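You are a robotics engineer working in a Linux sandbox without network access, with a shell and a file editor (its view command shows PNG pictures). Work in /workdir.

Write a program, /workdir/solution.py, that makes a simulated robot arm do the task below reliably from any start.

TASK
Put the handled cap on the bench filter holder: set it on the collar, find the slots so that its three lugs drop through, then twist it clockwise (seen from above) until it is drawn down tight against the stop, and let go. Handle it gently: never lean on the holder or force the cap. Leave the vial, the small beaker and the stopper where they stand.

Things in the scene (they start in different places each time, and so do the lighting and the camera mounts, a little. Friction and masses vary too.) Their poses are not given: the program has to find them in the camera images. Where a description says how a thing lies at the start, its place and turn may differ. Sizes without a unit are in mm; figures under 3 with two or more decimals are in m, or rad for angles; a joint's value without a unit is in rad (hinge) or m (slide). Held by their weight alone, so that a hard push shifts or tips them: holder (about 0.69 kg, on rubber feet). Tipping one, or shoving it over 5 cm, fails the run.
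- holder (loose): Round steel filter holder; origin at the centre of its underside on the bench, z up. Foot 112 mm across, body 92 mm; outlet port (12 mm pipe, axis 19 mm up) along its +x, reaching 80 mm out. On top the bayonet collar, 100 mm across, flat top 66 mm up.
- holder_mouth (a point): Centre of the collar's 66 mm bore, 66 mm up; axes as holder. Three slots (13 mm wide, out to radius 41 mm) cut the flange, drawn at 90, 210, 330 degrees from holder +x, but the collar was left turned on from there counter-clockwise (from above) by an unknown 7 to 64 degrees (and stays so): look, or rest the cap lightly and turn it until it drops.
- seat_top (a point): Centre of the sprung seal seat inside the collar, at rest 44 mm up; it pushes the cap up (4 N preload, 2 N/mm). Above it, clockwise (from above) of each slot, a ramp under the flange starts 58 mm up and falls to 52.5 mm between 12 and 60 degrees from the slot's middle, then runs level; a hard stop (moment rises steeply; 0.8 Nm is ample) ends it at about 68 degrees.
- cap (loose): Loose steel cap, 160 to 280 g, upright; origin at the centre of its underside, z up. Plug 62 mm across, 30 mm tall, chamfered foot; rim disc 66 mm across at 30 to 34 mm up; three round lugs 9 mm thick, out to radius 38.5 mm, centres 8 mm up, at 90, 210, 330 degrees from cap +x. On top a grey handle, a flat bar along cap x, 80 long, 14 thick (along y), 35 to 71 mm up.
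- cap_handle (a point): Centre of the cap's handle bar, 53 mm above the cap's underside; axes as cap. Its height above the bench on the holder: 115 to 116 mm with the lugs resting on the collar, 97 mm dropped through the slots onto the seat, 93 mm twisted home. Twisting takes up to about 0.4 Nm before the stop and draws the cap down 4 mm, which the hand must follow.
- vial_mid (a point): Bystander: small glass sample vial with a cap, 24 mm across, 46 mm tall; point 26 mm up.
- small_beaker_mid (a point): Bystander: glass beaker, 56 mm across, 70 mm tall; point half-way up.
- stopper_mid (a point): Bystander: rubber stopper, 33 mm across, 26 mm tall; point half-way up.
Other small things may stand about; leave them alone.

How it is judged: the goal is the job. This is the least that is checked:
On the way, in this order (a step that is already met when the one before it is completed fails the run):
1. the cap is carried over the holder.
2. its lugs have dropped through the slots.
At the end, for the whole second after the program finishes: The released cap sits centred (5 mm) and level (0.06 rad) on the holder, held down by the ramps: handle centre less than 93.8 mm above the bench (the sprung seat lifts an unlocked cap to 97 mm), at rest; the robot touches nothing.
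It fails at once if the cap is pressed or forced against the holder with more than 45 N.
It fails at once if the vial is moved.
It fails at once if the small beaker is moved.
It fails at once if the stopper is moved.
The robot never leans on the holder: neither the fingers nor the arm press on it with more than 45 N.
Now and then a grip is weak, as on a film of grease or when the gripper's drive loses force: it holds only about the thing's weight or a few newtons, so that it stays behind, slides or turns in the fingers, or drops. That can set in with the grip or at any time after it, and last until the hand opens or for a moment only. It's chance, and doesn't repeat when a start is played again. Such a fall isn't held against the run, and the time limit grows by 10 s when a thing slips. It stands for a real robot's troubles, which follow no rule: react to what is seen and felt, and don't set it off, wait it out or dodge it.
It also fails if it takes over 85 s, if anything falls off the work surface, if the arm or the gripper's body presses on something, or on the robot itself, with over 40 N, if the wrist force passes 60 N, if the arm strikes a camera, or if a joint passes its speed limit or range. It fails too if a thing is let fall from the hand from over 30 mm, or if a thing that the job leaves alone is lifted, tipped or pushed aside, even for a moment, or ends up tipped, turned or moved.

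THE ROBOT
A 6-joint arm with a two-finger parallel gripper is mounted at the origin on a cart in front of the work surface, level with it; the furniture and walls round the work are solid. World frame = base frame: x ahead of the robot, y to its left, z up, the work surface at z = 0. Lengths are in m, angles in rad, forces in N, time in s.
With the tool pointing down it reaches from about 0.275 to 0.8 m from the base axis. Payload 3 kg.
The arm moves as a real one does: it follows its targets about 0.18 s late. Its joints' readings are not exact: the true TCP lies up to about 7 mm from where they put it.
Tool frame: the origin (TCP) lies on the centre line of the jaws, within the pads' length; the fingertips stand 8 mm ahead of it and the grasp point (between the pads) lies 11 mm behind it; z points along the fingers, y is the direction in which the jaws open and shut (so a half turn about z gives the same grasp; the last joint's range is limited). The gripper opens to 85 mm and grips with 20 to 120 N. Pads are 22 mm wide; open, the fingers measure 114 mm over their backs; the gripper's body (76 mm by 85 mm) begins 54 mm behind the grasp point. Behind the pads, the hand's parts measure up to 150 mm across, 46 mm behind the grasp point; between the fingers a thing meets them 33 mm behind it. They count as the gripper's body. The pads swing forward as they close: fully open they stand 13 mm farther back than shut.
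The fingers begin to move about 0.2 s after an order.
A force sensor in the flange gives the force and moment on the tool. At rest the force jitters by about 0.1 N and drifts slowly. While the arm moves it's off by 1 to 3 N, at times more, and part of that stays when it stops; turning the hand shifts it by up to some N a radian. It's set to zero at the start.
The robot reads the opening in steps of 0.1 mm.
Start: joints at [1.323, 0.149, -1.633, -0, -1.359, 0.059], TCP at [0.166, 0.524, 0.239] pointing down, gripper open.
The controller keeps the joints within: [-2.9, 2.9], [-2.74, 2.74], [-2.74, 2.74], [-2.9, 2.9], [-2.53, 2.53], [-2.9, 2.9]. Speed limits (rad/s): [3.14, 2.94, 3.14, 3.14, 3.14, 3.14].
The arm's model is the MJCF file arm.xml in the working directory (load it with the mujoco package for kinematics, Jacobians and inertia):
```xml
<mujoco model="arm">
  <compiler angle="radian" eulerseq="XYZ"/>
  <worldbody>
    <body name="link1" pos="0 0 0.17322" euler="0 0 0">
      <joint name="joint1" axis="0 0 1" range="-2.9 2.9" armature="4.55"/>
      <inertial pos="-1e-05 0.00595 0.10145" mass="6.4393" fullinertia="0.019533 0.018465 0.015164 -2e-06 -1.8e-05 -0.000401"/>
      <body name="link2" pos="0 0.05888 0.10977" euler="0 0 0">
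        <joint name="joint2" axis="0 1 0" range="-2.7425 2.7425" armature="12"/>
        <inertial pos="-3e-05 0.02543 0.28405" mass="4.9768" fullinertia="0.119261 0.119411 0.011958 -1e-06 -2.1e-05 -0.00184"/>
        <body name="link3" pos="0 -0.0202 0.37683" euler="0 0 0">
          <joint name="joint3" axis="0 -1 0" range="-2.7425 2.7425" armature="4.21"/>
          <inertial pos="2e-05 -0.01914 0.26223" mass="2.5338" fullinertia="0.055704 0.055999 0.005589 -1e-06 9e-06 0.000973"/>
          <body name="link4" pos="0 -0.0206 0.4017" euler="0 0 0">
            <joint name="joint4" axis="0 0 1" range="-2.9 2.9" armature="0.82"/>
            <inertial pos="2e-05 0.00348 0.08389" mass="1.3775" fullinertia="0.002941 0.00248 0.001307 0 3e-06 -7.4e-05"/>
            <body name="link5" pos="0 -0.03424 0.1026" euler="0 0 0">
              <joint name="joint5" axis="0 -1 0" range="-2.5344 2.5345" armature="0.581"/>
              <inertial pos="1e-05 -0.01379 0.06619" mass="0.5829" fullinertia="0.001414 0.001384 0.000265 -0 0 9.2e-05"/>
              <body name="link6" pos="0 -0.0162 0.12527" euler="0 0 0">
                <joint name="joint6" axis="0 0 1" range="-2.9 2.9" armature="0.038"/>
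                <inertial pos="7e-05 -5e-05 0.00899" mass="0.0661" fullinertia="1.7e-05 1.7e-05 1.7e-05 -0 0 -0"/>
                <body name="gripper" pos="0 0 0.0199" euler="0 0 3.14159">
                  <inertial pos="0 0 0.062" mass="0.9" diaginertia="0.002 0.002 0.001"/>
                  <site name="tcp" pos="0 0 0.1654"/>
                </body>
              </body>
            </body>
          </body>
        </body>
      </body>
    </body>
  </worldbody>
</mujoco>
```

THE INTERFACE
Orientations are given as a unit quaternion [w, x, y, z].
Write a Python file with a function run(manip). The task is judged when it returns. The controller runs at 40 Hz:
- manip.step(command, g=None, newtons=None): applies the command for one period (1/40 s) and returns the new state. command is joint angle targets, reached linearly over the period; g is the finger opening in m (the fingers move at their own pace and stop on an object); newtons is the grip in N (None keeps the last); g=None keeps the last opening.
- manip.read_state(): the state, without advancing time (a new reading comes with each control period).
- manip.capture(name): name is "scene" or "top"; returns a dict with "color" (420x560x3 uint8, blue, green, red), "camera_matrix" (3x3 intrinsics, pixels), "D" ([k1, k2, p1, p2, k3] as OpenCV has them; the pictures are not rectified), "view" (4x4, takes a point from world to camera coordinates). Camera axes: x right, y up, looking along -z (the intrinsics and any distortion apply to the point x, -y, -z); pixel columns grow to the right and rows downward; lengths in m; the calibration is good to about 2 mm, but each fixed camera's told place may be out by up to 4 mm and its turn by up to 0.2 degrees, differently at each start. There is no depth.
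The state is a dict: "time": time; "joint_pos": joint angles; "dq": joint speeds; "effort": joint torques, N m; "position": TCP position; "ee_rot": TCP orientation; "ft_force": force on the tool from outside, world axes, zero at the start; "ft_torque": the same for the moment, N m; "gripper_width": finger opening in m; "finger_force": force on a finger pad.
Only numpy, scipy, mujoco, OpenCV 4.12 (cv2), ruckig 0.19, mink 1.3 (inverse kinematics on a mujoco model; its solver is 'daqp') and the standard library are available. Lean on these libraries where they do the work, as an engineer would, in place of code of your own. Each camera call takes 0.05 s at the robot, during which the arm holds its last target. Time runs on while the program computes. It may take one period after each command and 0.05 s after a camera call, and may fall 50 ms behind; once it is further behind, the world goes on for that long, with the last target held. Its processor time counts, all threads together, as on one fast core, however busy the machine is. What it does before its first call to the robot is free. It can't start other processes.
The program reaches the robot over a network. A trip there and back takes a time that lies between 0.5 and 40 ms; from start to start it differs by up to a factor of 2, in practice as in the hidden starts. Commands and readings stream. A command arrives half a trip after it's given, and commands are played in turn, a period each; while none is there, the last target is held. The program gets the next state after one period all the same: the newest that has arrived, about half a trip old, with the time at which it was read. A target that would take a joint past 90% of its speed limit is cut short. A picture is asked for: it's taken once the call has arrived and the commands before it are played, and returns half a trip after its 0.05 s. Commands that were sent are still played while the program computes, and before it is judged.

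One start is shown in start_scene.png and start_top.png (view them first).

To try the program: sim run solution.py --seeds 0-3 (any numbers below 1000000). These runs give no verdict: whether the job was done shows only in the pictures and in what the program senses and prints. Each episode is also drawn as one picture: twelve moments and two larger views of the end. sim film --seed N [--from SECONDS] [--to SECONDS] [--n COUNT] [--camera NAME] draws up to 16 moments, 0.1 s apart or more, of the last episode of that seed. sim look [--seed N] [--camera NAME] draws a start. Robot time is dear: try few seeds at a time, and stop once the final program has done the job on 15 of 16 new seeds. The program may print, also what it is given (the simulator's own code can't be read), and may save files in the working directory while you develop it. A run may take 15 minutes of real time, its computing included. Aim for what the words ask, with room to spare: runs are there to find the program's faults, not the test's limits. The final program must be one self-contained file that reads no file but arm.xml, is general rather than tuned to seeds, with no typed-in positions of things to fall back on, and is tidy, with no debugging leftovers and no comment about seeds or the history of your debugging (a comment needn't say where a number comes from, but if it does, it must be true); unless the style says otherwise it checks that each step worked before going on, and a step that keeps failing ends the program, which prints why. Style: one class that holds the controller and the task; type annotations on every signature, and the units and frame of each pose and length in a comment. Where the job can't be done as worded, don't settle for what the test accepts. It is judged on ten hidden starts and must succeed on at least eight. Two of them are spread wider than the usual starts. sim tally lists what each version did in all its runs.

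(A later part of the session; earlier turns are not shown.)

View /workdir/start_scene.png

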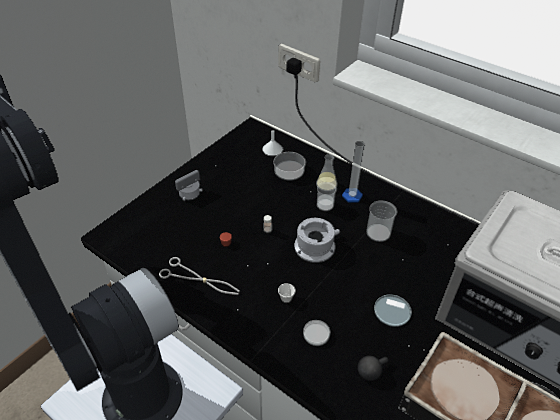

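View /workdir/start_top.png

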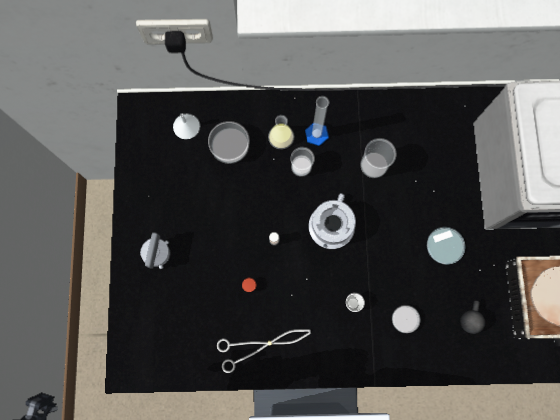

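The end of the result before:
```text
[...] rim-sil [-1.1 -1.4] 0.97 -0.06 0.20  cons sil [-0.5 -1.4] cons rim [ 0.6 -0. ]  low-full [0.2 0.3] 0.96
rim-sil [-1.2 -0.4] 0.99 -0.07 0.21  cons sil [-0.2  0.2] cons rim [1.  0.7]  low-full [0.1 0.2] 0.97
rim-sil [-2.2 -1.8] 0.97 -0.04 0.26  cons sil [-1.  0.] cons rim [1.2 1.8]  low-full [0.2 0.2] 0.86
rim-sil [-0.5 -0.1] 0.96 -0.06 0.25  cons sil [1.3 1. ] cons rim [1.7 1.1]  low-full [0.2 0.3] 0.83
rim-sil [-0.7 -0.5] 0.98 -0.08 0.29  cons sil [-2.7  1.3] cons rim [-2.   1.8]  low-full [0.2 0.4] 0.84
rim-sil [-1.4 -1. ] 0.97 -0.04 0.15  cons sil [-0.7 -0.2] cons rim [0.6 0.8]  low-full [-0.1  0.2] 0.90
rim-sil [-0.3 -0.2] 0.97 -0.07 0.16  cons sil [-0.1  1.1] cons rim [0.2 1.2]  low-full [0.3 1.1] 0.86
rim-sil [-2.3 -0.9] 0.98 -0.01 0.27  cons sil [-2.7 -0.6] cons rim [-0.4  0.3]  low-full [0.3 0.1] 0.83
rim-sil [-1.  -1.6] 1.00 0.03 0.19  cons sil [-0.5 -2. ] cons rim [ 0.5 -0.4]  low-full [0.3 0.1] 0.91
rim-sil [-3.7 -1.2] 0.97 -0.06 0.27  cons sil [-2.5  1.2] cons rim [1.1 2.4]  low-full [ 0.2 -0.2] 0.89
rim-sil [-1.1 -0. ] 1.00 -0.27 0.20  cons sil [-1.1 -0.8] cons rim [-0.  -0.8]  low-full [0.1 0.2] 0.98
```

```bash
cd /workdir; cat > solution.py <<'E'
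"""Fit the handled cap to the filter holder's bayonet collar and twist it home.

Units are m, rad, N and s. Unless a comment says otherwise, things are in the world (robot base)
frame. A pose is [x, y, z, yaw]: of the underside's centre for the upright cap and holder, and of
the TCP for the hand, which always points down (its yaw is the heading of the tool's x axis).
"""
from __future__ import annotations

from itertools import product
from typing import Any, Callable

import cv2
import mink
import mujoco
import numpy as np
import ruckig
from scipy import ndimage, optimize

Array = np.ndarray
Model = list[Array]        # convex parts, each a cloud of points (m) in the thing's own frame
Picture = dict[str, Any]   # a camera's picture and calibration, see `prepare`

DT = 1 / 40                # s, control period
COLLAR_Z = 0.066           # m above the bench, top of the collar
GRIP_Z = 0.050             # m above the cap's underside, TCP when holding the handle


# ---------------------------------------------------------------------------------- geometry

def wrap(angle: float, period: float = 2 * np.pi) -> float:
    """The angle (rad) brought to within half a period of zero."""
    return (angle + period / 2) % period - period / 2


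def turned(points: Array, yaw: float) -> Array:
    """Points (..., 3) turned about z by yaw (rad)."""
    c, s = np.cos(yaw), np.sin(yaw)
    return points @ np.array([[c, s, 0], [-s, c, 0], [0, 0, 1]])


def placed(points: Array, pose: Array) -> Array:
    """Points (m) taken from a thing's own frame to the world frame."""
    return turned(points, pose[3]) + pose[:3]


def ring(radius: float, z: float, count: int = 36) -> Array:
    """Points (m) of a level circle about the z axis, counter-clockwise from +x."""
    angle = np.arange(count) * 2 * np.pi / count
    return np.c_[radius * np.cos(angle), radius * np.sin(angle), np.full(count, z)]


def lathed(*profile: tuple[float, float]) -> Array:
    """A round part from its (radius, height) profile (m)."""
    return np.vstack([ring(radius, z) for radius, z in profile])


def peg(radius: float, inner: float, outer: float, z: float, degrees: float) -> Array:
    """A level round peg at height z, pointing from `inner` to `outer` off the z axis (all m)."""
    section = ring(radius, 0, 12)
    ends = [np.c_[np.full(12, x), section[:, 0], z + section[:, 1]] for x in (inner, outer)]
    return turned(np.vstack(ends), np.radians(degrees))


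def rounded_box(half: tuple[float, float, float], z: float, radius: float) -> Array:
    """A box with rounded edges, from its half sizes and the height of its centre (all m)."""
    ways = np.array([way for way in product((0, 1), repeat=3) if any(way)])
    corner = np.array(half) - radius + radius * ways / np.linalg.norm(ways, axis=1)[:, None]
    return np.vstack([corner * signs for signs in product((-1, 1), repeat=3)]) + [0, 0, z]


# m, in the cap's frame
PLUG: Model = [lathed((0.028, 0), (0.031, 0.003), (0.031, 0.030)),
               *(peg(0.0045, 0.030, 0.0385, 0.008, degrees) for degrees in (90, 210, 330))]
CAP: Model = [*PLUG, lathed((0.033, 0.030), (0.033, 0.034)),
              rounded_box((0.040, 0.007, 0.018), 0.053, 0.003)]
# m, in the holder's frame
HOLDER: Model = [lathed((0.056, 0), (0.056, 0.008)), lathed((0.046, 0), (0.046, 0.060)),
                 lathed((0.050, 0.050), (0.050, COLLAR_Z)), peg(0.006, 0.040, 0.080, 0.019, 0)]


# ------------------------------------------------------------------------------------ vision

def prepare(shot: dict[str, Any]) -> Picture:
    """Add to a capture its grey image and a soft mask of what stands out from the dark bench."""
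    grey = shot["color"].astype(np.float32).mean(axis=2)
    bench = cv2.morphologyEx(cv2.GaussianBlur(grey, (0, 0), 1.5), cv2.MORPH_OPEN,
                             np.ones((61, 61), np.uint8))
    to_camera = np.diag([1.0, -1.0, -1.0]) @ np.asarray(shot["view"])[:3]
    return {"grey": grey, "mask": np.clip((grey - bench - 12) / 20, 0, 1),
            "K": np.asarray(shot["camera_matrix"]), "D": np.asarray(shot["D"], float),
            "to_camera": to_camera,                             # world -> OpenCV camera axes
            "eye": -to_camera[:, :3].T @ to_camera[:, 3]}       # m, world


def pixels(picture: Picture, points: Array) -> Array:
    """Where world points (..., 3; m) appear (..., 2; px), by OpenCV's camera model."""
    local = points @ picture["to_camera"][:, :3].T + picture["to_camera"][:, 3]
    x, y = local[..., 0] / local[..., 2], local[..., 1] / local[..., 2]
    k1, k2, p1, p2, k3 = picture["D"]
    r2 = x * x + y * y
    radial = 1 + r2 * (k1 + r2 * (k2 + r2 * k3))
    bent = np.stack([x * radial + 2 * p1 * x * y + p2 * (r2 + 2 * x * x),
                     y * radial + 2 * p2 * x * y + p1 * (r2 + 2 * y * y)], axis=-1)
    return bent * np.diag(picture["K"])[:2] + picture["K"][:2, 2]


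def sample(image: Array, uv: Array) -> Array:
    """The image's values at the given places (..., 2; px)."""
    return ndimage.map_coordinates(image, [uv[..., 1], uv[..., 0]], order=1, mode="nearest")


def match_silhouette(picture: Picture, model: Model, pose: Array,
                     reach: int = 5) -> tuple[float, Array]:
    """Slide the silhouette by up to `reach` px; returns the best score (-1 to 1) and its pose."""
    cloud = pixels(picture, placed(np.vstack(model), pose))
    corner = np.floor(cloud.min(axis=0)).astype(int) - 4
    size = np.ceil(cloud.max(axis=0)).astype(int) + 5 - corner
    fine = np.zeros(4 * size[::-1], np.uint8)
    cloud = np.round((cloud - corner) * 4 + 1.5).astype(np.int32)
    for part in np.split(cloud, np.cumsum([len(part) for part in model[:-1]])):
        cv2.fillConvexPoly(fine, cv2.convexHull(part), 255)
    shape = cv2.resize(fine, size.tolist(), interpolation=cv2.INTER_AREA).astype(np.float32) / 255
    template = (2 * shape - 1) * cv2.morphologyEx(shape, cv2.MORPH_GRADIENT, np.ones((5, 5)))
    window = cv2.getRectSubPix(picture["mask"], (size + 2 * reach).tolist(),
                               (corner + (size - 1) / 2).tolist())
    _, score, _, spot = cv2.minMaxLoc(cv2.matchTemplate(2 * window - 1, template, cv2.TM_CCORR))
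    here, *nudged = pixels(picture, pose[:3] + np.eye(3, k=-1) * 0.001)
    shift = 0.001 * np.linalg.solve((nudged - here).T, np.array(spot) - reach)
    return float(score / np.abs(template).sum()), pose + [*shift, 0, 0]


def outline(picture: Picture, model: Model, pose: Array) -> tuple[Array, Array]:
    """Points of the silhouette's edge (m, thing's frame) and their outward image normals."""
    hulls = []
    for part in model:
        uv = pixels(picture, placed(part, pose)).astype(np.float32)
        order = cv2.convexHull(uv, returnPoints=False)[:, 0]
        order = np.r_[order, order[0]]
        hulls.append((part[order], uv[order]))
    points, normals = [], []
    for part, uv in hulls:
        sides = np.diff(uv, axis=0)
        lengths = np.hypot(*sides.T) + 1e-9
        along = np.r_[0, np.cumsum(lengths)]
        stations = np.arange(0.3, along[-1], 0.7)
        side = np.searchsorted(along, stations) - 1
        share = ((stations - along[side]) / lengths[side])[:, None]
        normal = sides[side, ::-1] * [1, -1] / lengths[side, None]
        outside = uv[side] + share * sides[side] + normal
        seen = [all(cv2.pointPolygonTest(other, spot, False) < 0 for _, other in hulls)
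                for spot in outside.tolist()]
        points.append((part[side] * (1 - share) + part[side + 1] * share)[seen])
        normals.append(normal[seen])
    return np.vstack(points), np.vstack(normals)


def fit_edges(picture: Picture, edge: Callable[[Array], tuple[Array, Array]], pose: Array,
              free: list[int], on_bench: bool) -> tuple[float, Array]:
    """Fit the pose's `free` entries so that a model's edge lies on bright-to-dark image edges.

    `edge(pose)` gives the edge as `outline` does; `on_bench` accepts only image edges with the
    dark bench beyond them. Returns the share of the edge that was matched, and the pose.
    """
    pose = pose.copy()
    for reach in (2.5, 1.5):                                    # px
        points, normals = edge(pose)
        steps = np.arange(-reach, reach + 0.01, 0.1)
        start = pixels(picture, placed(points, pose))
        across = normals[:, None]
        line = start[:, None] + steps[:, None] * across
        fall = (sample(picture["grey"], line - 0.6 * across)
                - sample(picture["grey"], line + 0.6 * across))
        usable = fall * (sample(picture["mask"], line + 1.7 * across) < 0.5) if on_bench else fall
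        peak, height = usable.argmax(axis=1), usable.max(axis=1)
        weight = (np.clip(fall - 0.6 * height[:, None], 0, None)
                  * (np.abs(steps - steps[peak, None]) < 0.8))
        found = start + normals * (weight @ steps / (weight.sum(axis=1) + 1e-9))[:, None]
        good = (height > 10) & (peak > 0) & (peak < len(steps) - 1)
        if good.sum() < 10:
            return 0.0, pose

        def misses(values: Array) -> Array:
            """Distances (px) from the model's edge to the image's."""
            pose[free] = values
            return ((found - pixels(picture, placed(points, pose))) * normals).sum(axis=1)[good]

        fit = optimize.least_squares(misses, pose[free], loss="cauchy", f_scale=0.4,
                                     x_scale="jac", ftol=1e-4)
        pose[free] = fit.x
    return float(np.sum(np.abs(fit.fun) < 0.7) / len(points)), pose


def fit_rim(picture: Picture, pose: Array) -> tuple[float, Array]:
    """Refine the holder's x and y on the top rim of its collar."""
    rim = ring(0.050, COLLAR_Z, 120)                            # m, holder frame
    uv = pixels(picture, placed(rim, pose))
    normals = (np.roll(uv, -1, axis=0) - np.roll(uv, 1, axis=0))[:, ::-1] * [-1, 1]
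    normals /= np.linalg.norm(normals, axis=1)[:, None]
    return fit_edges(picture, lambda _: (rim, normals), pose, [0, 1], on_bench=False)


MAP_CELL = 0.003                                                # m
MAP_XY = np.stack(np.meshgrid(np.arange(0.20, 0.86, MAP_CELL), np.arange(-0.50, 0.60, MAP_CELL),
                              indexing="ij"), axis=-1)          # m, world: the bench within reach


def bench_map(top: Picture, z: float) -> Array:
    """Which cells of MAP_XY, lifted to height z (m), are covered by something in the picture."""
    cells = np.dstack([MAP_XY, np.full(MAP_XY.shape[:2], z)])
    return ndimage.binary_fill_holes(sample(top["mask"], pixels(top, cells)) > 0.5)


def search(pictures: list[Picture], model: Model, radius: float) -> tuple[float, list[Array]]:
    """Find a thing of about this radius (m) standing on the bench; pictures[0] is from the top.

    Returns its silhouette's score and its pose as each camera has it.
    """
    depth = ndimage.distance_transform_edt(bench_map(pictures[0], 0.036)) * MAP_CELL
    peaks = (depth == ndimage.maximum_filter(depth, 15)) & (np.abs(depth / radius - 1.05) < 0.3)
    places: list[Array] = []
    for xy in MAP_XY[peaks]:
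        if all(np.linalg.norm(xy - other) > 0.02 for other in places):
            places.append(xy)

    def tried(xy: Array, yaw: float) -> tuple[float, list[Array]]:
        """The mean score and the poses for one guess."""
        scores, poses = zip(*(match_silhouette(p, model, np.r_[xy, 0, yaw]) for p in pictures))
        return float(np.mean(scores)), list(poses)

    if not places:
        return 0.0, []
    xy = max(places, key=lambda xy: max(tried(xy, yaw)[0] for yaw in np.arange(9) * np.pi / 9))
    return max((tried(xy, yaw) for yaw in np.arange(48) * np.pi / 24), key=lambda fit: fit[0])


def slot_heading(pictures: list[Picture], poses: list[Array]) -> float:
    """World heading (rad) of one of the three slots, which show dark in the bright flange."""
    darkness = np.zeros(360)
    for picture, pose in zip(pictures, poses):
        rings = np.array([ring(r, COLLAR_Z, 360) for r in (0.036, 0.0375, 0.039, 0.044, 0.046)])
        grey = sample(picture["grey"], pixels(picture, rings + pose[:3]))
        darkness += np.clip(1 - grey[:3].mean(axis=0) / np.median(grey[3:]), 0, 0.3)
    darkness = ndimage.uniform_filter1d(darkness, 19, mode="wrap").reshape(3, 120).sum(axis=0)
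    return float(np.radians(darkness.argmax()))


class CapFitter:
    def __init__(self, manip: Any) -> None:
        cv2.setNumThreads(1)
        self.manip = manip
        self.arm = mink.Configuration(mujoco.MjModel.from_xml_path("arm.xml"))
        self.tcp_task = mink.FrameTask("tcp", "site", position_cost=1.0, orientation_cost=0.3)
        self.state = manip.read_state()
        self.arm.update(self.state["joint_pos"])
        self.target = self.hand()
        self.opening = 0.085
        self.grip = 60.0

    def hand(self) -> Array:
        w, x, y, z = self.state["ee_rot"]
        heading = np.arctan2(2 * (x * y + w * z), 1 - 2 * (y * y + z * z))
        near = self.state["joint_pos"][0] - self.state["joint_pos"][5]
        return np.r_[self.state["position"], near + wrap(heading - near)]

    def step(self) -> None:
        half = self.target[3] / 2
        self.tcp_task.set_target(mink.SE3(np.r_[0, np.cos(half), np.sin(half), 0, self.target[:3]]))
        for _ in range(2):
            speed = mink.solve_ik(self.arm, [self.tcp_task], DT, "daqp", damping=1e-6)
            self.arm.integrate_inplace(speed, DT)
        self.state = self.manip.step(self.arm.q, self.opening, self.grip)

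    def wait(self, seconds: float) -> None:
        for _ in range(round(seconds / DT)):
            self.step()

    def move(self, goal: Array, speed: float = 0.25) -> None:
        plan = ruckig.InputParameter(4)
        plan.current_position, plan.target_position = self.target.tolist(), goal.tolist()
        plan.max_velocity = [speed] * 3 + [1.5]
        plan.max_acceleration = [0.6] * 3 + [4.0]
        plan.max_jerk = [4.0] * 3 + [25.0]
        plan.synchronization = ruckig.Synchronization.Phase
        path = ruckig.Trajectory(4)
        ruckig.Ruckig(4).calculate(plan, path)
        for time in np.arange(DT, path.duration + DT, DT):
            self.target = np.array(path.at_time(min(time, path.duration))[0])
            self.step()
E
cat > rec.py <<'E'
import pickle,numpy as np,os
class Rec:
    def __init__(s,m): s.m=m;s.log=[];s.pics=[];s.c=None;s.tag=''
    def read_state(s): return s.m.read_state()
    def step(s,*a,**k):
        st=s.m.step(*a,**k);s.log.append((s.tag,s.c.target.copy(),st));return st
    def capture(s,n):
        p=s.m.capture(n);s.pics.append((n,len(s.log),p));return p
    def save(s,**k):
        os.makedirs('logs',exist_ok=True);n=len(os.listdir('logs'))
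        pickle.dump(dict(log=s.log,pics=s.pics,**k),open(f'logs/l{n:03d}.pkl','wb'));print('log',n)
E
cat > exp1.py <<'E'
import sys;sys.path.insert(0,'/workdir')
from solution import *
from rec import Rec
np.set_printoptions(precision=2,suppress=True,linewidth=200)
U=np.array([1e3,1e3,1e3,57.3])
def run(m):
    r=Rec(m);c=CapFitter(r);r.c=c
    try: go(r,c)
    finally: r.save()
def go(r,c):
    ps=[prepare(r.capture(n)) for n in('top','scene')]
    s,cp=search(ps,CAP,.033);cp=[fit_edges(p,lambda q:outline(p,CAP,q),a,[0,1,3],True)[1] for p,a in zip(ps,cp)]
    s2,hp=search(ps,HOLDER,.053);hp=[fit_rim(p,a)[1] for p,a in zip(ps,hp)]
    sl=slot_heading(ps,hp);c.step()
    print(s,s2,np.array(cp)*U,np.array(hp)*U,sl*57.3,c.state['time'])
    cap=.6*cp[0]+.4*cp[1];hol=.6*hp[0]+.4*hp[1]
    yaw=wrap(cap[3],np.pi);d=cap[3]-yaw
    c.opening=.055
    c.move(np.r_[cap[:2],.16,yaw]);c.move(np.r_[cap[:2],GRIP_Z,yaw],.12);c.wait(.5)
    r.tag='close';c.opening=0;c.wait(1.5)
    def see(tag):
        p=prepare(r.capture('scene'));h=c.hand();g=h+[0,0,-GRIP_Z,d]
        s,q=match_silhouette(p,PLUG,g)
        def e(q):
            P,N=outline(p,CAP,q);k=P[:,2]<.026;return P[k],N[k]
        s2,q=fit_edges(p,e,q,[0,1],True)
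        print(tag,'%.2f %.2f'%(s,s2),h*U,(q-g)*U,c.state['ft_force'],c.state['gripper_width']);return q-g
    see('bench')
    r.tag='lift';c.move(c.target+[0,0,.02,0],.1);c.wait(.6);see('low')
    c.move(c.target+[0,0,.075,0],.1);c.wait(.6);see('high')
    y=wrap(sl-np.pi/2-d-.5,2*np.pi/3)+.5
    r.tag='carry';c.move(np.r_[hol[:2]+[-.0,-.12],.145,y-1.5]);c.wait(.6);see('side-90')
    c.move(np.r_[hol[:2]+[-.0,-.12],.145,y]);c.wait(.6);o=see('side')
    c.move(np.r_[hol[:2],.2,y]);c.wait(.6);see('above')
    r.tag='down';c.move(np.r_[hp[1][:2]-o[:2],GRIP_Z+.072,y],.1);c.wait(.6);see('near')
    f0=c.state['ft_force'].copy();r.tag='in'
    for i in range(400):
        c.target[2]-=.004*DT;c.step()
        if np.linalg.norm(c.state['ft_force']-f0)>8:break
    r.tag='hold';c.wait(1);see('end')
E
cat > show.py <<'E'
import pickle,sys,numpy as np
np.set_printoptions(precision=2,suppress=True,linewidth=220,floatmode='fixed',sign=' ')
L=pickle.load(open('logs/l%03d.pkl'%int(sys.argv[1]),'rb'))['log'];tags=sys.argv[2].split(',');n=int(sys.argv[3])
t0,t1=(map(float,sys.argv[4:6]) if len(sys.argv)>4 else (0,1e9))
for i,(tag,t,s) in enumerate(L):
    if (tag in tags or tags==['all']) and i%n==0 and t0<=s['time']<=t1:
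        w,x,y,z=s['ee_rot'];h=np.arctan2(2*(x*y+w*z),1-2*(y*y+z*z))
        print('%-6s %.2f'%(tag[:6],s['time']),' '.join('%6.1f'%a for a in t*[1e3,1e3,1e3,57.3]),'|',' '.join('%5.1f'%a for a in np.r_[(s['position']-t[:3])*1e3,((h-t[3]+np.pi)%(2*np.pi)-np.pi)*57.3]),'F',' '.join('%5.1f'%a for a in s['ft_force']),'M',' '.join('%5.2f'%a for a in s['ft_torque']),'w%.1f %.0f'%(s['gripper_width']*1e3,s['finger_force']))
E
sim run exp1.py --seeds 0; python show.py 0 close,lift,in,hold 6
```

```text
seed 0: ran (21.97 s, 1.68 s of it while the program computed)
  peaks (forces smoothed over 0.04 s; joint_speed as a share of its limit): {'wrist_N': 10.04, 'joint_speed': 0.47}
  printed:
    0.8923660218715668 0.8685550093650818 [[627.48 199.85   0.    88.26]
     [624.07 200.43   0.    86.97]] [[539.84 -14.25   0.    30.  ]
     [535.68 -14.47   0.    30.  ]] 11.000810275320259 1.8333
    bench 0.69 0.99 [626.18 200.12  50.08  87.75] [-0.55  0.52  0.    0.  ] [-2.65  1.22  4.58] 0.012838
    low 0.67 0.94 [625.9  200.02  69.63  87.74] [-0.59  0.18  0.    0.  ] [-2.09  0.14 -3.15] 0.012838
    high 0.65 0.95 [625.87 200.02 144.66  87.74] [-5.85 -3.    0.    0.  ] [-1.84  0.33 -2.86] 0.012576
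    side-90 0.52 1.00 [ 538.39 -134.19  145.63  -44.92] [-6.63  4.09  0.    0.  ] [  4.32 -11.01  -2.43] 0.012576
    side 0.74 0.99 [ 538.29 -134.33  145.44   40.99] [-7.36 -1.62  0.    0.  ] [ 3.33 -1.59 -2.48] 0.012576
    above 0.57 0.82 [538.05 -14.49 199.62  40.98] [-7.44 -1.55  0.    0.  ] [ 3.23 -2.19 -2.71] 0.012576
    near 0.28 0.30 [543.33 -12.8  122.35  40.99] [-7.79 -1.9   0.    0.  ] [ 3.1  -1.83 -2.26] 0.012576
    end 0.26 0.29 [543.03 -12.86 120.67  40.99] [-7.97 -1.39  0.    0.  ] [ 0.23 -2.65  9.86] 0.012576
    log 0
seed 0 drawn, picture: /workdir/pics/film_13_0.png
1 run
close  6.18  626.1  200.1   50.0   87.7 |   0.2   0.1   0.3  -0.0 F  -2.0   0.1   0.2 M  0.01  0.07  0.00 w55.0 0
close  6.33  626.1  200.1   50.0   87.7 |   0.3   0.1   0.4  -0.0 F  -1.8   0.1   0.0 M  0.01  0.07  0.01 w44.3 0
close  6.48  626.1  200.1   50.0   87.7 |   0.3   0.1   0.3  -0.0 F  -2.0   0.3   0.1 M -0.00  0.06  0.01 w21.7 0
close  6.63  626.1  200.1   50.0   87.7 |   0.1   0.1   0.1   0.0 F  -2.6   1.1   4.6 M  0.03  0.08  0.02 w12.8 62
close  6.78  626.1  200.1   50.0   87.7 |   0.1   0.1   0.1  -0.0 F  -2.7   1.3   4.7 M  0.09  0.10  0.01 w12.8 62
close  6.93  626.1  200.1   50.0   87.7 |   0.1   0.1   0.1  -0.0 F  -2.6   1.2   4.7 M  0.10  0.10  0.02 w12.8 62
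close  7.08  626.1  200.1   50.0   87.7 |   0.1   0.0   0.1  -0.0 F  -2.4   1.1   4.4 M  0.09  0.11  0.01 w12.8 62
close  7.23  626.1  200.1   50.0   87.7 |   0.1   0.0   0.1  -0.0 F  -2.6   1.2   4.7 M  0.09  0.11  0.03 w12.8 62
close  7.38  626.1  200.1   50.0   87.7 |   0.1   0.1   0.1  -0.0 F  -2.5   1.0   4.6 M  0.09  0.12  0.02 w12.8 62
close  7.53  626.1  200.1   50.0   87.7 |   0.1   0.0   0.1   0.0 F  -2.7   1.2   4.6 M  0.10  0.12  0.03 w12.8 62
lift   7.75  626.1  200.1   52.2   87.7 |   0.1   0.0  -2.2  -0.0 F  -2.7   1.2   4.5 M  0.09  0.11  0.02 w12.8 62
lift   7.90  626.1  200.1   62.1   87.7 |   0.1   0.0 -12.0  -0.0 F  -2.7   1.3   4.5 M  0.11  0.11  0.04 w12.8 62
lift   8.05  626.1  200.1   69.5   87.7 |  -3.2  -1.2 -17.9  -0.0 F  -1.8   0.7  -3.8 M  0.02  0.06 -0.01 w12.8 61
lift   8.20  626.1  200.1   70.0   87.7 |  -4.0  -1.5  -9.1  -0.0 F  -2.7   0.3  -2.7 M  0.01  0.08  0.00 w12.8 61
lift   8.35  626.1  200.1   70.0   87.7 |  -1.1  -0.4  -2.3  -0.0 F  -2.4  -0.4  -2.2 M  0.02  0.05  0.00 w12.8 61
lift   8.50  626.1  200.1   70.0   87.7 |  -0.7  -0.3  -1.2  -0.0 F  -1.9   0.2  -3.0 M  0.03  0.07 -0.01 w12.8 61
lift   8.65  626.1  200.1   70.0   87.7 |  -0.4  -0.1  -0.6  -0.0 F  -2.1  -0.3  -3.2 M  0.02  0.08  0.00 w12.8 61
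lift   8.88  626.1  200.1   70.1   87.7 |  -0.1  -0.0  -0.3  -0.0 F  -2.1  -0.0  -3.3 M  0.03  0.07  0.01 w12.8 61
lift   9.03  626.1  200.1   75.2   87.7 |  -0.0  -0.0  -5.2  -0.0 F  -2.0   0.1  -2.9 M  0.03  0.04  0.01 w13.2 46
lift   9.18  626.1  200.1   89.2   87.7 |  -0.5  -0.2 -15.5  -0.0 F  -2.1   0.2  -3.5 M  0.02  0.07  0.01 w12.6 64
lift   9.32  626.1  200.1  104.2   87.7 |  -0.1  -0.0 -18.1  -0.0 F  -1.5   0.3  -3.3 M  0.01  0.05  0.01 w12.6 64
lift   9.47  626.1  200.1  119.2   87.7 |   0.3   0.1 -17.9  -0.0 F  -1.7  -0.3  -2.6 M  0.01  0.06  0.01 w12.6 64
lift   9.62  626.1  200.1  134.1   87.7 |   0.2   0.1 -18.0  -0.0 F  -0.8   0.2  -2.6 M  0.02  0.06  0.01 w12.6 64
lift   9.78  626.1  200.1  143.9   87.7 |   0.1   0.1 -13.2  -0.0 F  -2.0   0.2  -3.0 M  0.00  0.08 -0.00 w12.6 64
lift   9.93  626.1  200.1  145.0   87.7 |   0.3   0.1  -3.1  -0.0 F  -1.8   0.3  -2.7 M  0.02  0.06  0.01 w12.6 64
lift   10.07  626.1  200.1  145.0   87.7 |   0.1   0.1  -0.3  -0.0 F  -2.3   0.3  -2.8 M  0.03  0.08 -0.01 w12.6 64
lift   10.22  626.1  200.1  145.0   87.7 |  -0.2  -0.1  -0.3  -0.0 F  -2.1   0.4  -2.9 M  0.02  0.06 -0.00 w12.6 64
lift   10.38  626.1  200.1  145.0   87.7 |  -0.2  -0.1  -0.3  -0.0 F  -1.8   0.2  -2.8 M  0.01  0.07  0.01 w12.6 64
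in     19.12  543.0  -12.8  121.8   41.0 |   0.3   0.0   0.5  -0.0 F   3.3  -1.7  -2.3 M -0.06 -0.11 -0.02 w12.6 64
in     19.27  543.0  -12.8  121.2   41.0 |  -0.1   0.0   0.7  -0.0 F   3.0  -1.5  -2.4 M -0.05 -0.10 -0.02 w12.6 64
in     19.43  543.0  -12.8  120.6   41.0 |  -0.2   0.0   0.7  -0.0 F   3.1  -1.5  -1.7 M -0.05 -0.11 -0.02 w12.6 64
in     19.57  543.0  -12.8  120.0   41.0 |  -0.1   0.0   0.9  -0.0 F   1.9  -2.1   5.4 M -0.07  0.14 -0.00 w12.6 65
hold   19.73  543.0  -12.8  119.9   41.0 |  -0.1   0.0   0.8  -0.0 F   0.5  -2.5   9.0 M -0.10  0.38  0.00 w12.6 66
hold   19.88  543.0  -12.8  119.9   41.0 |  -0.0   0.0   0.8  -0.0 F   0.0  -2.6   9.8 M -0.11  0.45  0.01 w12.6 66
hold   20.02  543.0  -12.8  119.9   41.0 |  -0.0  -0.0   0.8  -0.0 F   0.0  -2.5   9.9 M -0.10  0.45  0.02 w12.6 66
hold   20.18  543.0  -12.8  119.9   41.0 |  -0.0   0.0   0.8  -0.0 F   0.4  -2.6  10.0 M -0.10  0.47  0.01 w12.6 66
hold   20.32  543.0  -12.8  119.9   41.0 |  -0.0  -0.0   0.8  -0.0 F   0.2  -2.5   9.8 M -0.12  0.47  0.02 w12.6 66
hold   20.48  543.0  -12.8  119.9   41.0 |  -0.0   0.0   0.8  -0.0 F   0.2  -2.5   9.9 M -0.10  0.46  0.01 w12.6 66
```

```bash
cd /workdir; cat > pics.py <<'E'
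import pickle,sys,numpy as np,cv2
from solution import *
d=pickle.load(open('logs/l%03d.pkl'%int(sys.argv[1]),'rb'));T=[]
for n,i,p in d['pics']:
    if i==0: continue
    P=prepare(p);u,v=pixels(P,d['log'][i-1][2]['position']-[0,0,.02]).astype(int)
    T.append(cv2.resize(cv2.getRectSubPix(p['color'],(90,90),(int(u),int(v))),None,fx=5,fy=5,interpolation=cv2.INTER_CUBIC))
while len(T)%4:T.append(T[0]*0)
cv2.imwrite('p.png',np.vstack([np.hstack(T[i:i+4]) for i in range(0,len(T),4)]))
E
python pics.py 0; python show.py 0 lift 1 8.85 9.25;python show.py 0 carry 8
```

View /workdir/p.png

View /workdir/pics/film_13_0.png

```text
lift   8.85  626.1  200.1   70.0   87.7 |  -0.1  -0.0  -0.2  -0.0 F  -2.1   0.2  -3.2 M  0.02  0.07  0.01 w12.8 61
lift   8.88  626.1  200.1   70.1   87.7 |  -0.1  -0.0  -0.3  -0.0 F  -2.1  -0.0  -3.3 M  0.03  0.07  0.01 w12.8 61
lift   8.90  626.1  200.1   70.3   87.7 |  -0.1  -0.0  -0.4  -0.0 F  -2.3   0.1  -3.1 M  0.03  0.07 -0.01 w12.8 61
lift   8.93  626.1  200.1   70.7   87.7 |  -0.1  -0.0  -0.8  -0.0 F  -2.2   0.1  -2.8 M  0.01  0.07 -0.00 w12.8 61
lift   8.95  626.1  200.1   71.3   87.7 |  -0.1  -0.0  -1.4  -0.0 F  -2.4   0.2  -3.0 M  0.01  0.06  0.00 w12.8 61
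lift   8.97  626.1  200.1   72.3   87.7 |  -0.1  -0.0  -2.3  -0.0 F  -2.1  -0.2  -2.9 M  0.01  0.07 -0.00 w12.8 60
lift   9.00  626.1  200.1   73.6   87.7 |  -0.1  -0.0  -3.6  -0.0 F  -2.0   0.1  -3.1 M  0.02  0.06  0.01 w12.8 60
lift   9.03  626.1  200.1   75.2   87.7 |  -0.0  -0.0  -5.2  -0.0 F  -2.0   0.1  -2.9 M  0.03  0.04  0.01 w13.2 46
lift   9.05  626.1  200.1   77.2   87.7 |  -0.1  -0.0  -7.0  -0.0 F  -2.1  -0.2  -2.8 M -0.00  0.04  0.00 w13.5 26
lift   9.07  626.1  200.1   79.4   87.7 |  -0.2  -0.1  -9.0  -0.0 F  -2.3  -0.3  -2.4 M -0.01  0.08  0.00 w13.6 20
lift   9.10  626.1  200.1   81.7   87.7 |  -0.3  -0.1 -10.8  -0.0 F  -2.5   0.0  -2.5 M -0.01  0.07  0.02 w13.6 17
lift   9.12  626.1  200.1   84.2   87.7 |  -0.4  -0.1 -12.7  -0.0 F  -2.6   0.2  -3.5 M  0.00  0.13  0.00 w12.6 64
lift   9.15  626.1  200.1   86.7   87.7 |  -0.5  -0.2 -14.2  -0.0 F  -1.9  -0.0  -3.4 M -0.01  0.09  0.01 w12.6 64
lift   9.18  626.1  200.1   89.2   87.7 |  -0.5  -0.2 -15.5  -0.0 F  -2.1   0.2  -3.5 M  0.02  0.07  0.01 w12.6 64
lift   9.20  626.1  200.1   91.7   87.7 |  -0.4  -0.2 -16.5  -0.0 F  -1.9  -0.5  -3.8 M  0.01  0.07  0.01 w12.6 64
lift   9.22  626.1  200.1   94.2   87.7 |  -0.4  -0.1 -17.2  -0.0 F  -2.4  -0.1  -4.1 M  0.02  0.07 -0.00 w12.6 64
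lift   9.25  626.1  200.1   96.7   87.7 |  -0.3  -0.1 -17.7  -0.0 F  -2.0   0.2  -3.3 M  0.03  0.07  0.01 w12.6 64
carry  10.64  626.0  199.8  145.0   87.6 |  -0.2   0.2  -0.3   0.1 F  -2.1   0.1  -3.1 M  0.02  0.06  0.01 w12.6 64
carry  10.84  623.1  188.5  145.0   83.1 |   3.1  11.0   0.3   4.2 F  -2.1   0.3  -3.8 M  0.06  0.08 -0.02 w12.6 64
carry  11.04  614.3  155.0  145.0   69.9 |  10.0  31.5   4.3  11.9 F  -0.6   0.5  -2.1 M  0.08  0.05  0.01 w12.6 64
carry  11.24  602.9  111.8  145.0   52.7 |  12.3  41.0   3.8  15.8 F   0.3   1.4  -2.8 M  0.04 -0.01 -0.02 w12.6 64
carry  11.44  591.5   68.5  145.0   35.5 |  12.8  41.8   4.1  16.3 F   2.3  -1.8  -4.6 M -0.02 -0.08 -0.03 w12.6 64
carry  11.64  580.1   25.2  145.0   18.3 |  13.0  41.7   4.3  16.3 F   4.1  -2.8  -0.5 M -0.06 -0.13 -0.03 w12.6 64
carry  11.84  568.7  -18.2  145.0    1.2 |  13.1  41.6   4.3  16.3 F   4.4  -4.6  -2.3 M -0.13 -0.18 -0.05 w12.6 64
carry  12.04  557.3  -61.5  145.0  -16.0 |  13.2  41.5   4.4  16.3 F   5.3  -5.9  -3.3 M -0.19 -0.19 -0.08 w12.6 64
carry  12.24  546.3 -103.4  145.0  -32.7 |  13.0  40.0   4.5  15.8 F   5.8  -6.8  -3.1 M -0.25 -0.21 -0.08 w12.6 64
carry  12.44  539.5 -129.3  145.0  -42.9 |   9.1  25.2   4.6  10.2 F   3.6  -9.2  -1.8 M -0.37 -0.15 -0.10 w12.6 64
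carry  12.64  538.2 -134.3  145.0  -44.9 |   3.9   5.7   4.6   2.8 F   3.8 -10.7  -2.3 M -0.42 -0.14 -0.10 w12.6 64
carry  12.84  538.2 -134.3  145.0  -44.9 |   1.5   0.2   2.6   0.3 F   4.2 -10.9  -2.4 M -0.37 -0.15 -0.11 w12.6 64
carry  13.04  538.2 -134.3  145.0  -44.9 |   0.5   0.3   1.1   0.1 F   4.5 -11.1  -2.1 M -0.40 -0.15 -0.11 w12.6 64
carry  13.24  538.2 -134.3  145.0  -44.9 |   0.2   0.2   0.7   0.0 F   4.4 -11.1  -2.4 M -0.38 -0.16 -0.11 w12.6 64
carry  13.52  538.2 -134.3  145.0  -43.7 |   0.1   0.0   0.5  -1.3 F   4.2 -10.9  -2.2 M -0.38 -0.15 -0.11 w12.6 64
carry  13.72  538.2 -134.3  145.0  -34.7 |   0.1   0.0   0.4  -7.9 F   4.3 -10.4  -2.7 M -0.38 -0.17 -0.12 w12.6 64
carry  13.92  538.2 -134.3  145.0  -18.5 |   0.1   0.0   0.4 -14.5 F   4.3 -10.5  -2.7 M -0.34 -0.17 -0.11 w12.6 64
carry  14.12  538.2 -134.3  145.0   -1.3 |   0.1   0.0   0.4 -16.1 F   5.9  -8.0  -2.0 M -0.28 -0.19 -0.09 w12.6 64
carry  14.32  538.2 -134.3  145.0   15.9 |   0.1   0.0   0.4 -16.2 F   5.4  -5.7  -2.0 M -0.19 -0.20 -0.06 w12.6 64
carry  14.52  538.2 -134.3  145.0   31.8 |   0.1  -0.0   0.4 -15.0 F   5.4  -3.2  -2.0 M -0.15 -0.19 -0.06 w12.6 64
carry  14.72  538.2 -134.3  145.0   40.0 |   0.1  -0.0   0.4  -8.5 F   4.1  -2.8  -2.3 M -0.07 -0.16 -0.03 w12.6 64
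carry  14.92  538.2 -134.3  145.0   41.0 |   0.1  -0.0   0.4  -1.9 F   3.7  -2.1  -2.9 M -0.06 -0.12 -0.03 w12.6 64
carry  15.12  538.2 -134.3  145.0   41.0 |   0.1   0.0   0.4  -0.2 F   3.4  -1.5  -2.4 M -0.04 -0.11 -0.04 w12.6 64
carry  15.32  538.2 -134.3  145.0   41.0 |   0.1  -0.0   0.4  -0.0 F   3.4  -1.7  -2.2 M -0.05 -0.11 -0.03 w12.6 64
carry  15.58  538.2 -134.3  145.0   41.0 |   0.1  -0.0   0.4  -0.0 F   3.4  -1.6  -2.3 M -0.04 -0.11 -0.02 w12.6 64
carry  15.78  538.2 -127.0  148.4   41.0 |   0.1  -7.3  -2.9  -0.0 F   3.5  -1.6  -2.3 M -0.03 -0.13 -0.01 w12.6 64
carry  15.98  538.2  -97.1  162.1   41.0 |   0.2 -31.3 -15.2  -0.4 F   3.8  -2.8  -3.4 M -0.16 -0.16 -0.02 w12.6 64
carry  16.18  538.2  -53.0  182.3   41.0 |   0.3 -42.1 -19.2  -0.3 F   3.3  -2.8  -2.4 M -0.10 -0.12 -0.02 w12.6 64
carry  16.38  538.2  -22.3  196.4   41.0 |  -1.3 -30.4 -15.7  -0.1 F   2.6  -2.3  -2.7 M -0.01 -0.13 -0.03 w12.6 64
carry  16.58  538.2  -14.4  200.0   41.0 |  -2.6  -9.3  -7.3   0.0 F   2.8  -1.2  -2.9 M  0.02 -0.13 -0.01 w12.6 64
carry  16.78  538.2  -14.3  200.0   41.0 |  -0.6  -0.9  -1.4   0.0 F   3.2  -1.7  -2.9 M -0.05 -0.12 -0.03 w12.6 64
carry  16.98  538.2  -14.3  200.0   41.0 |  -0.4  -0.4  -0.7  -0.0 F   3.6  -1.9  -2.8 M -0.06 -0.12 -0.03 w12.6 64
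carry  17.18  538.2  -14.3  200.0   41.0 |  -0.2  -0.2  -0.4  -0.0 F   3.2  -2.0  -2.9 M -0.06 -0.12 -0.03 w12.6 64
```

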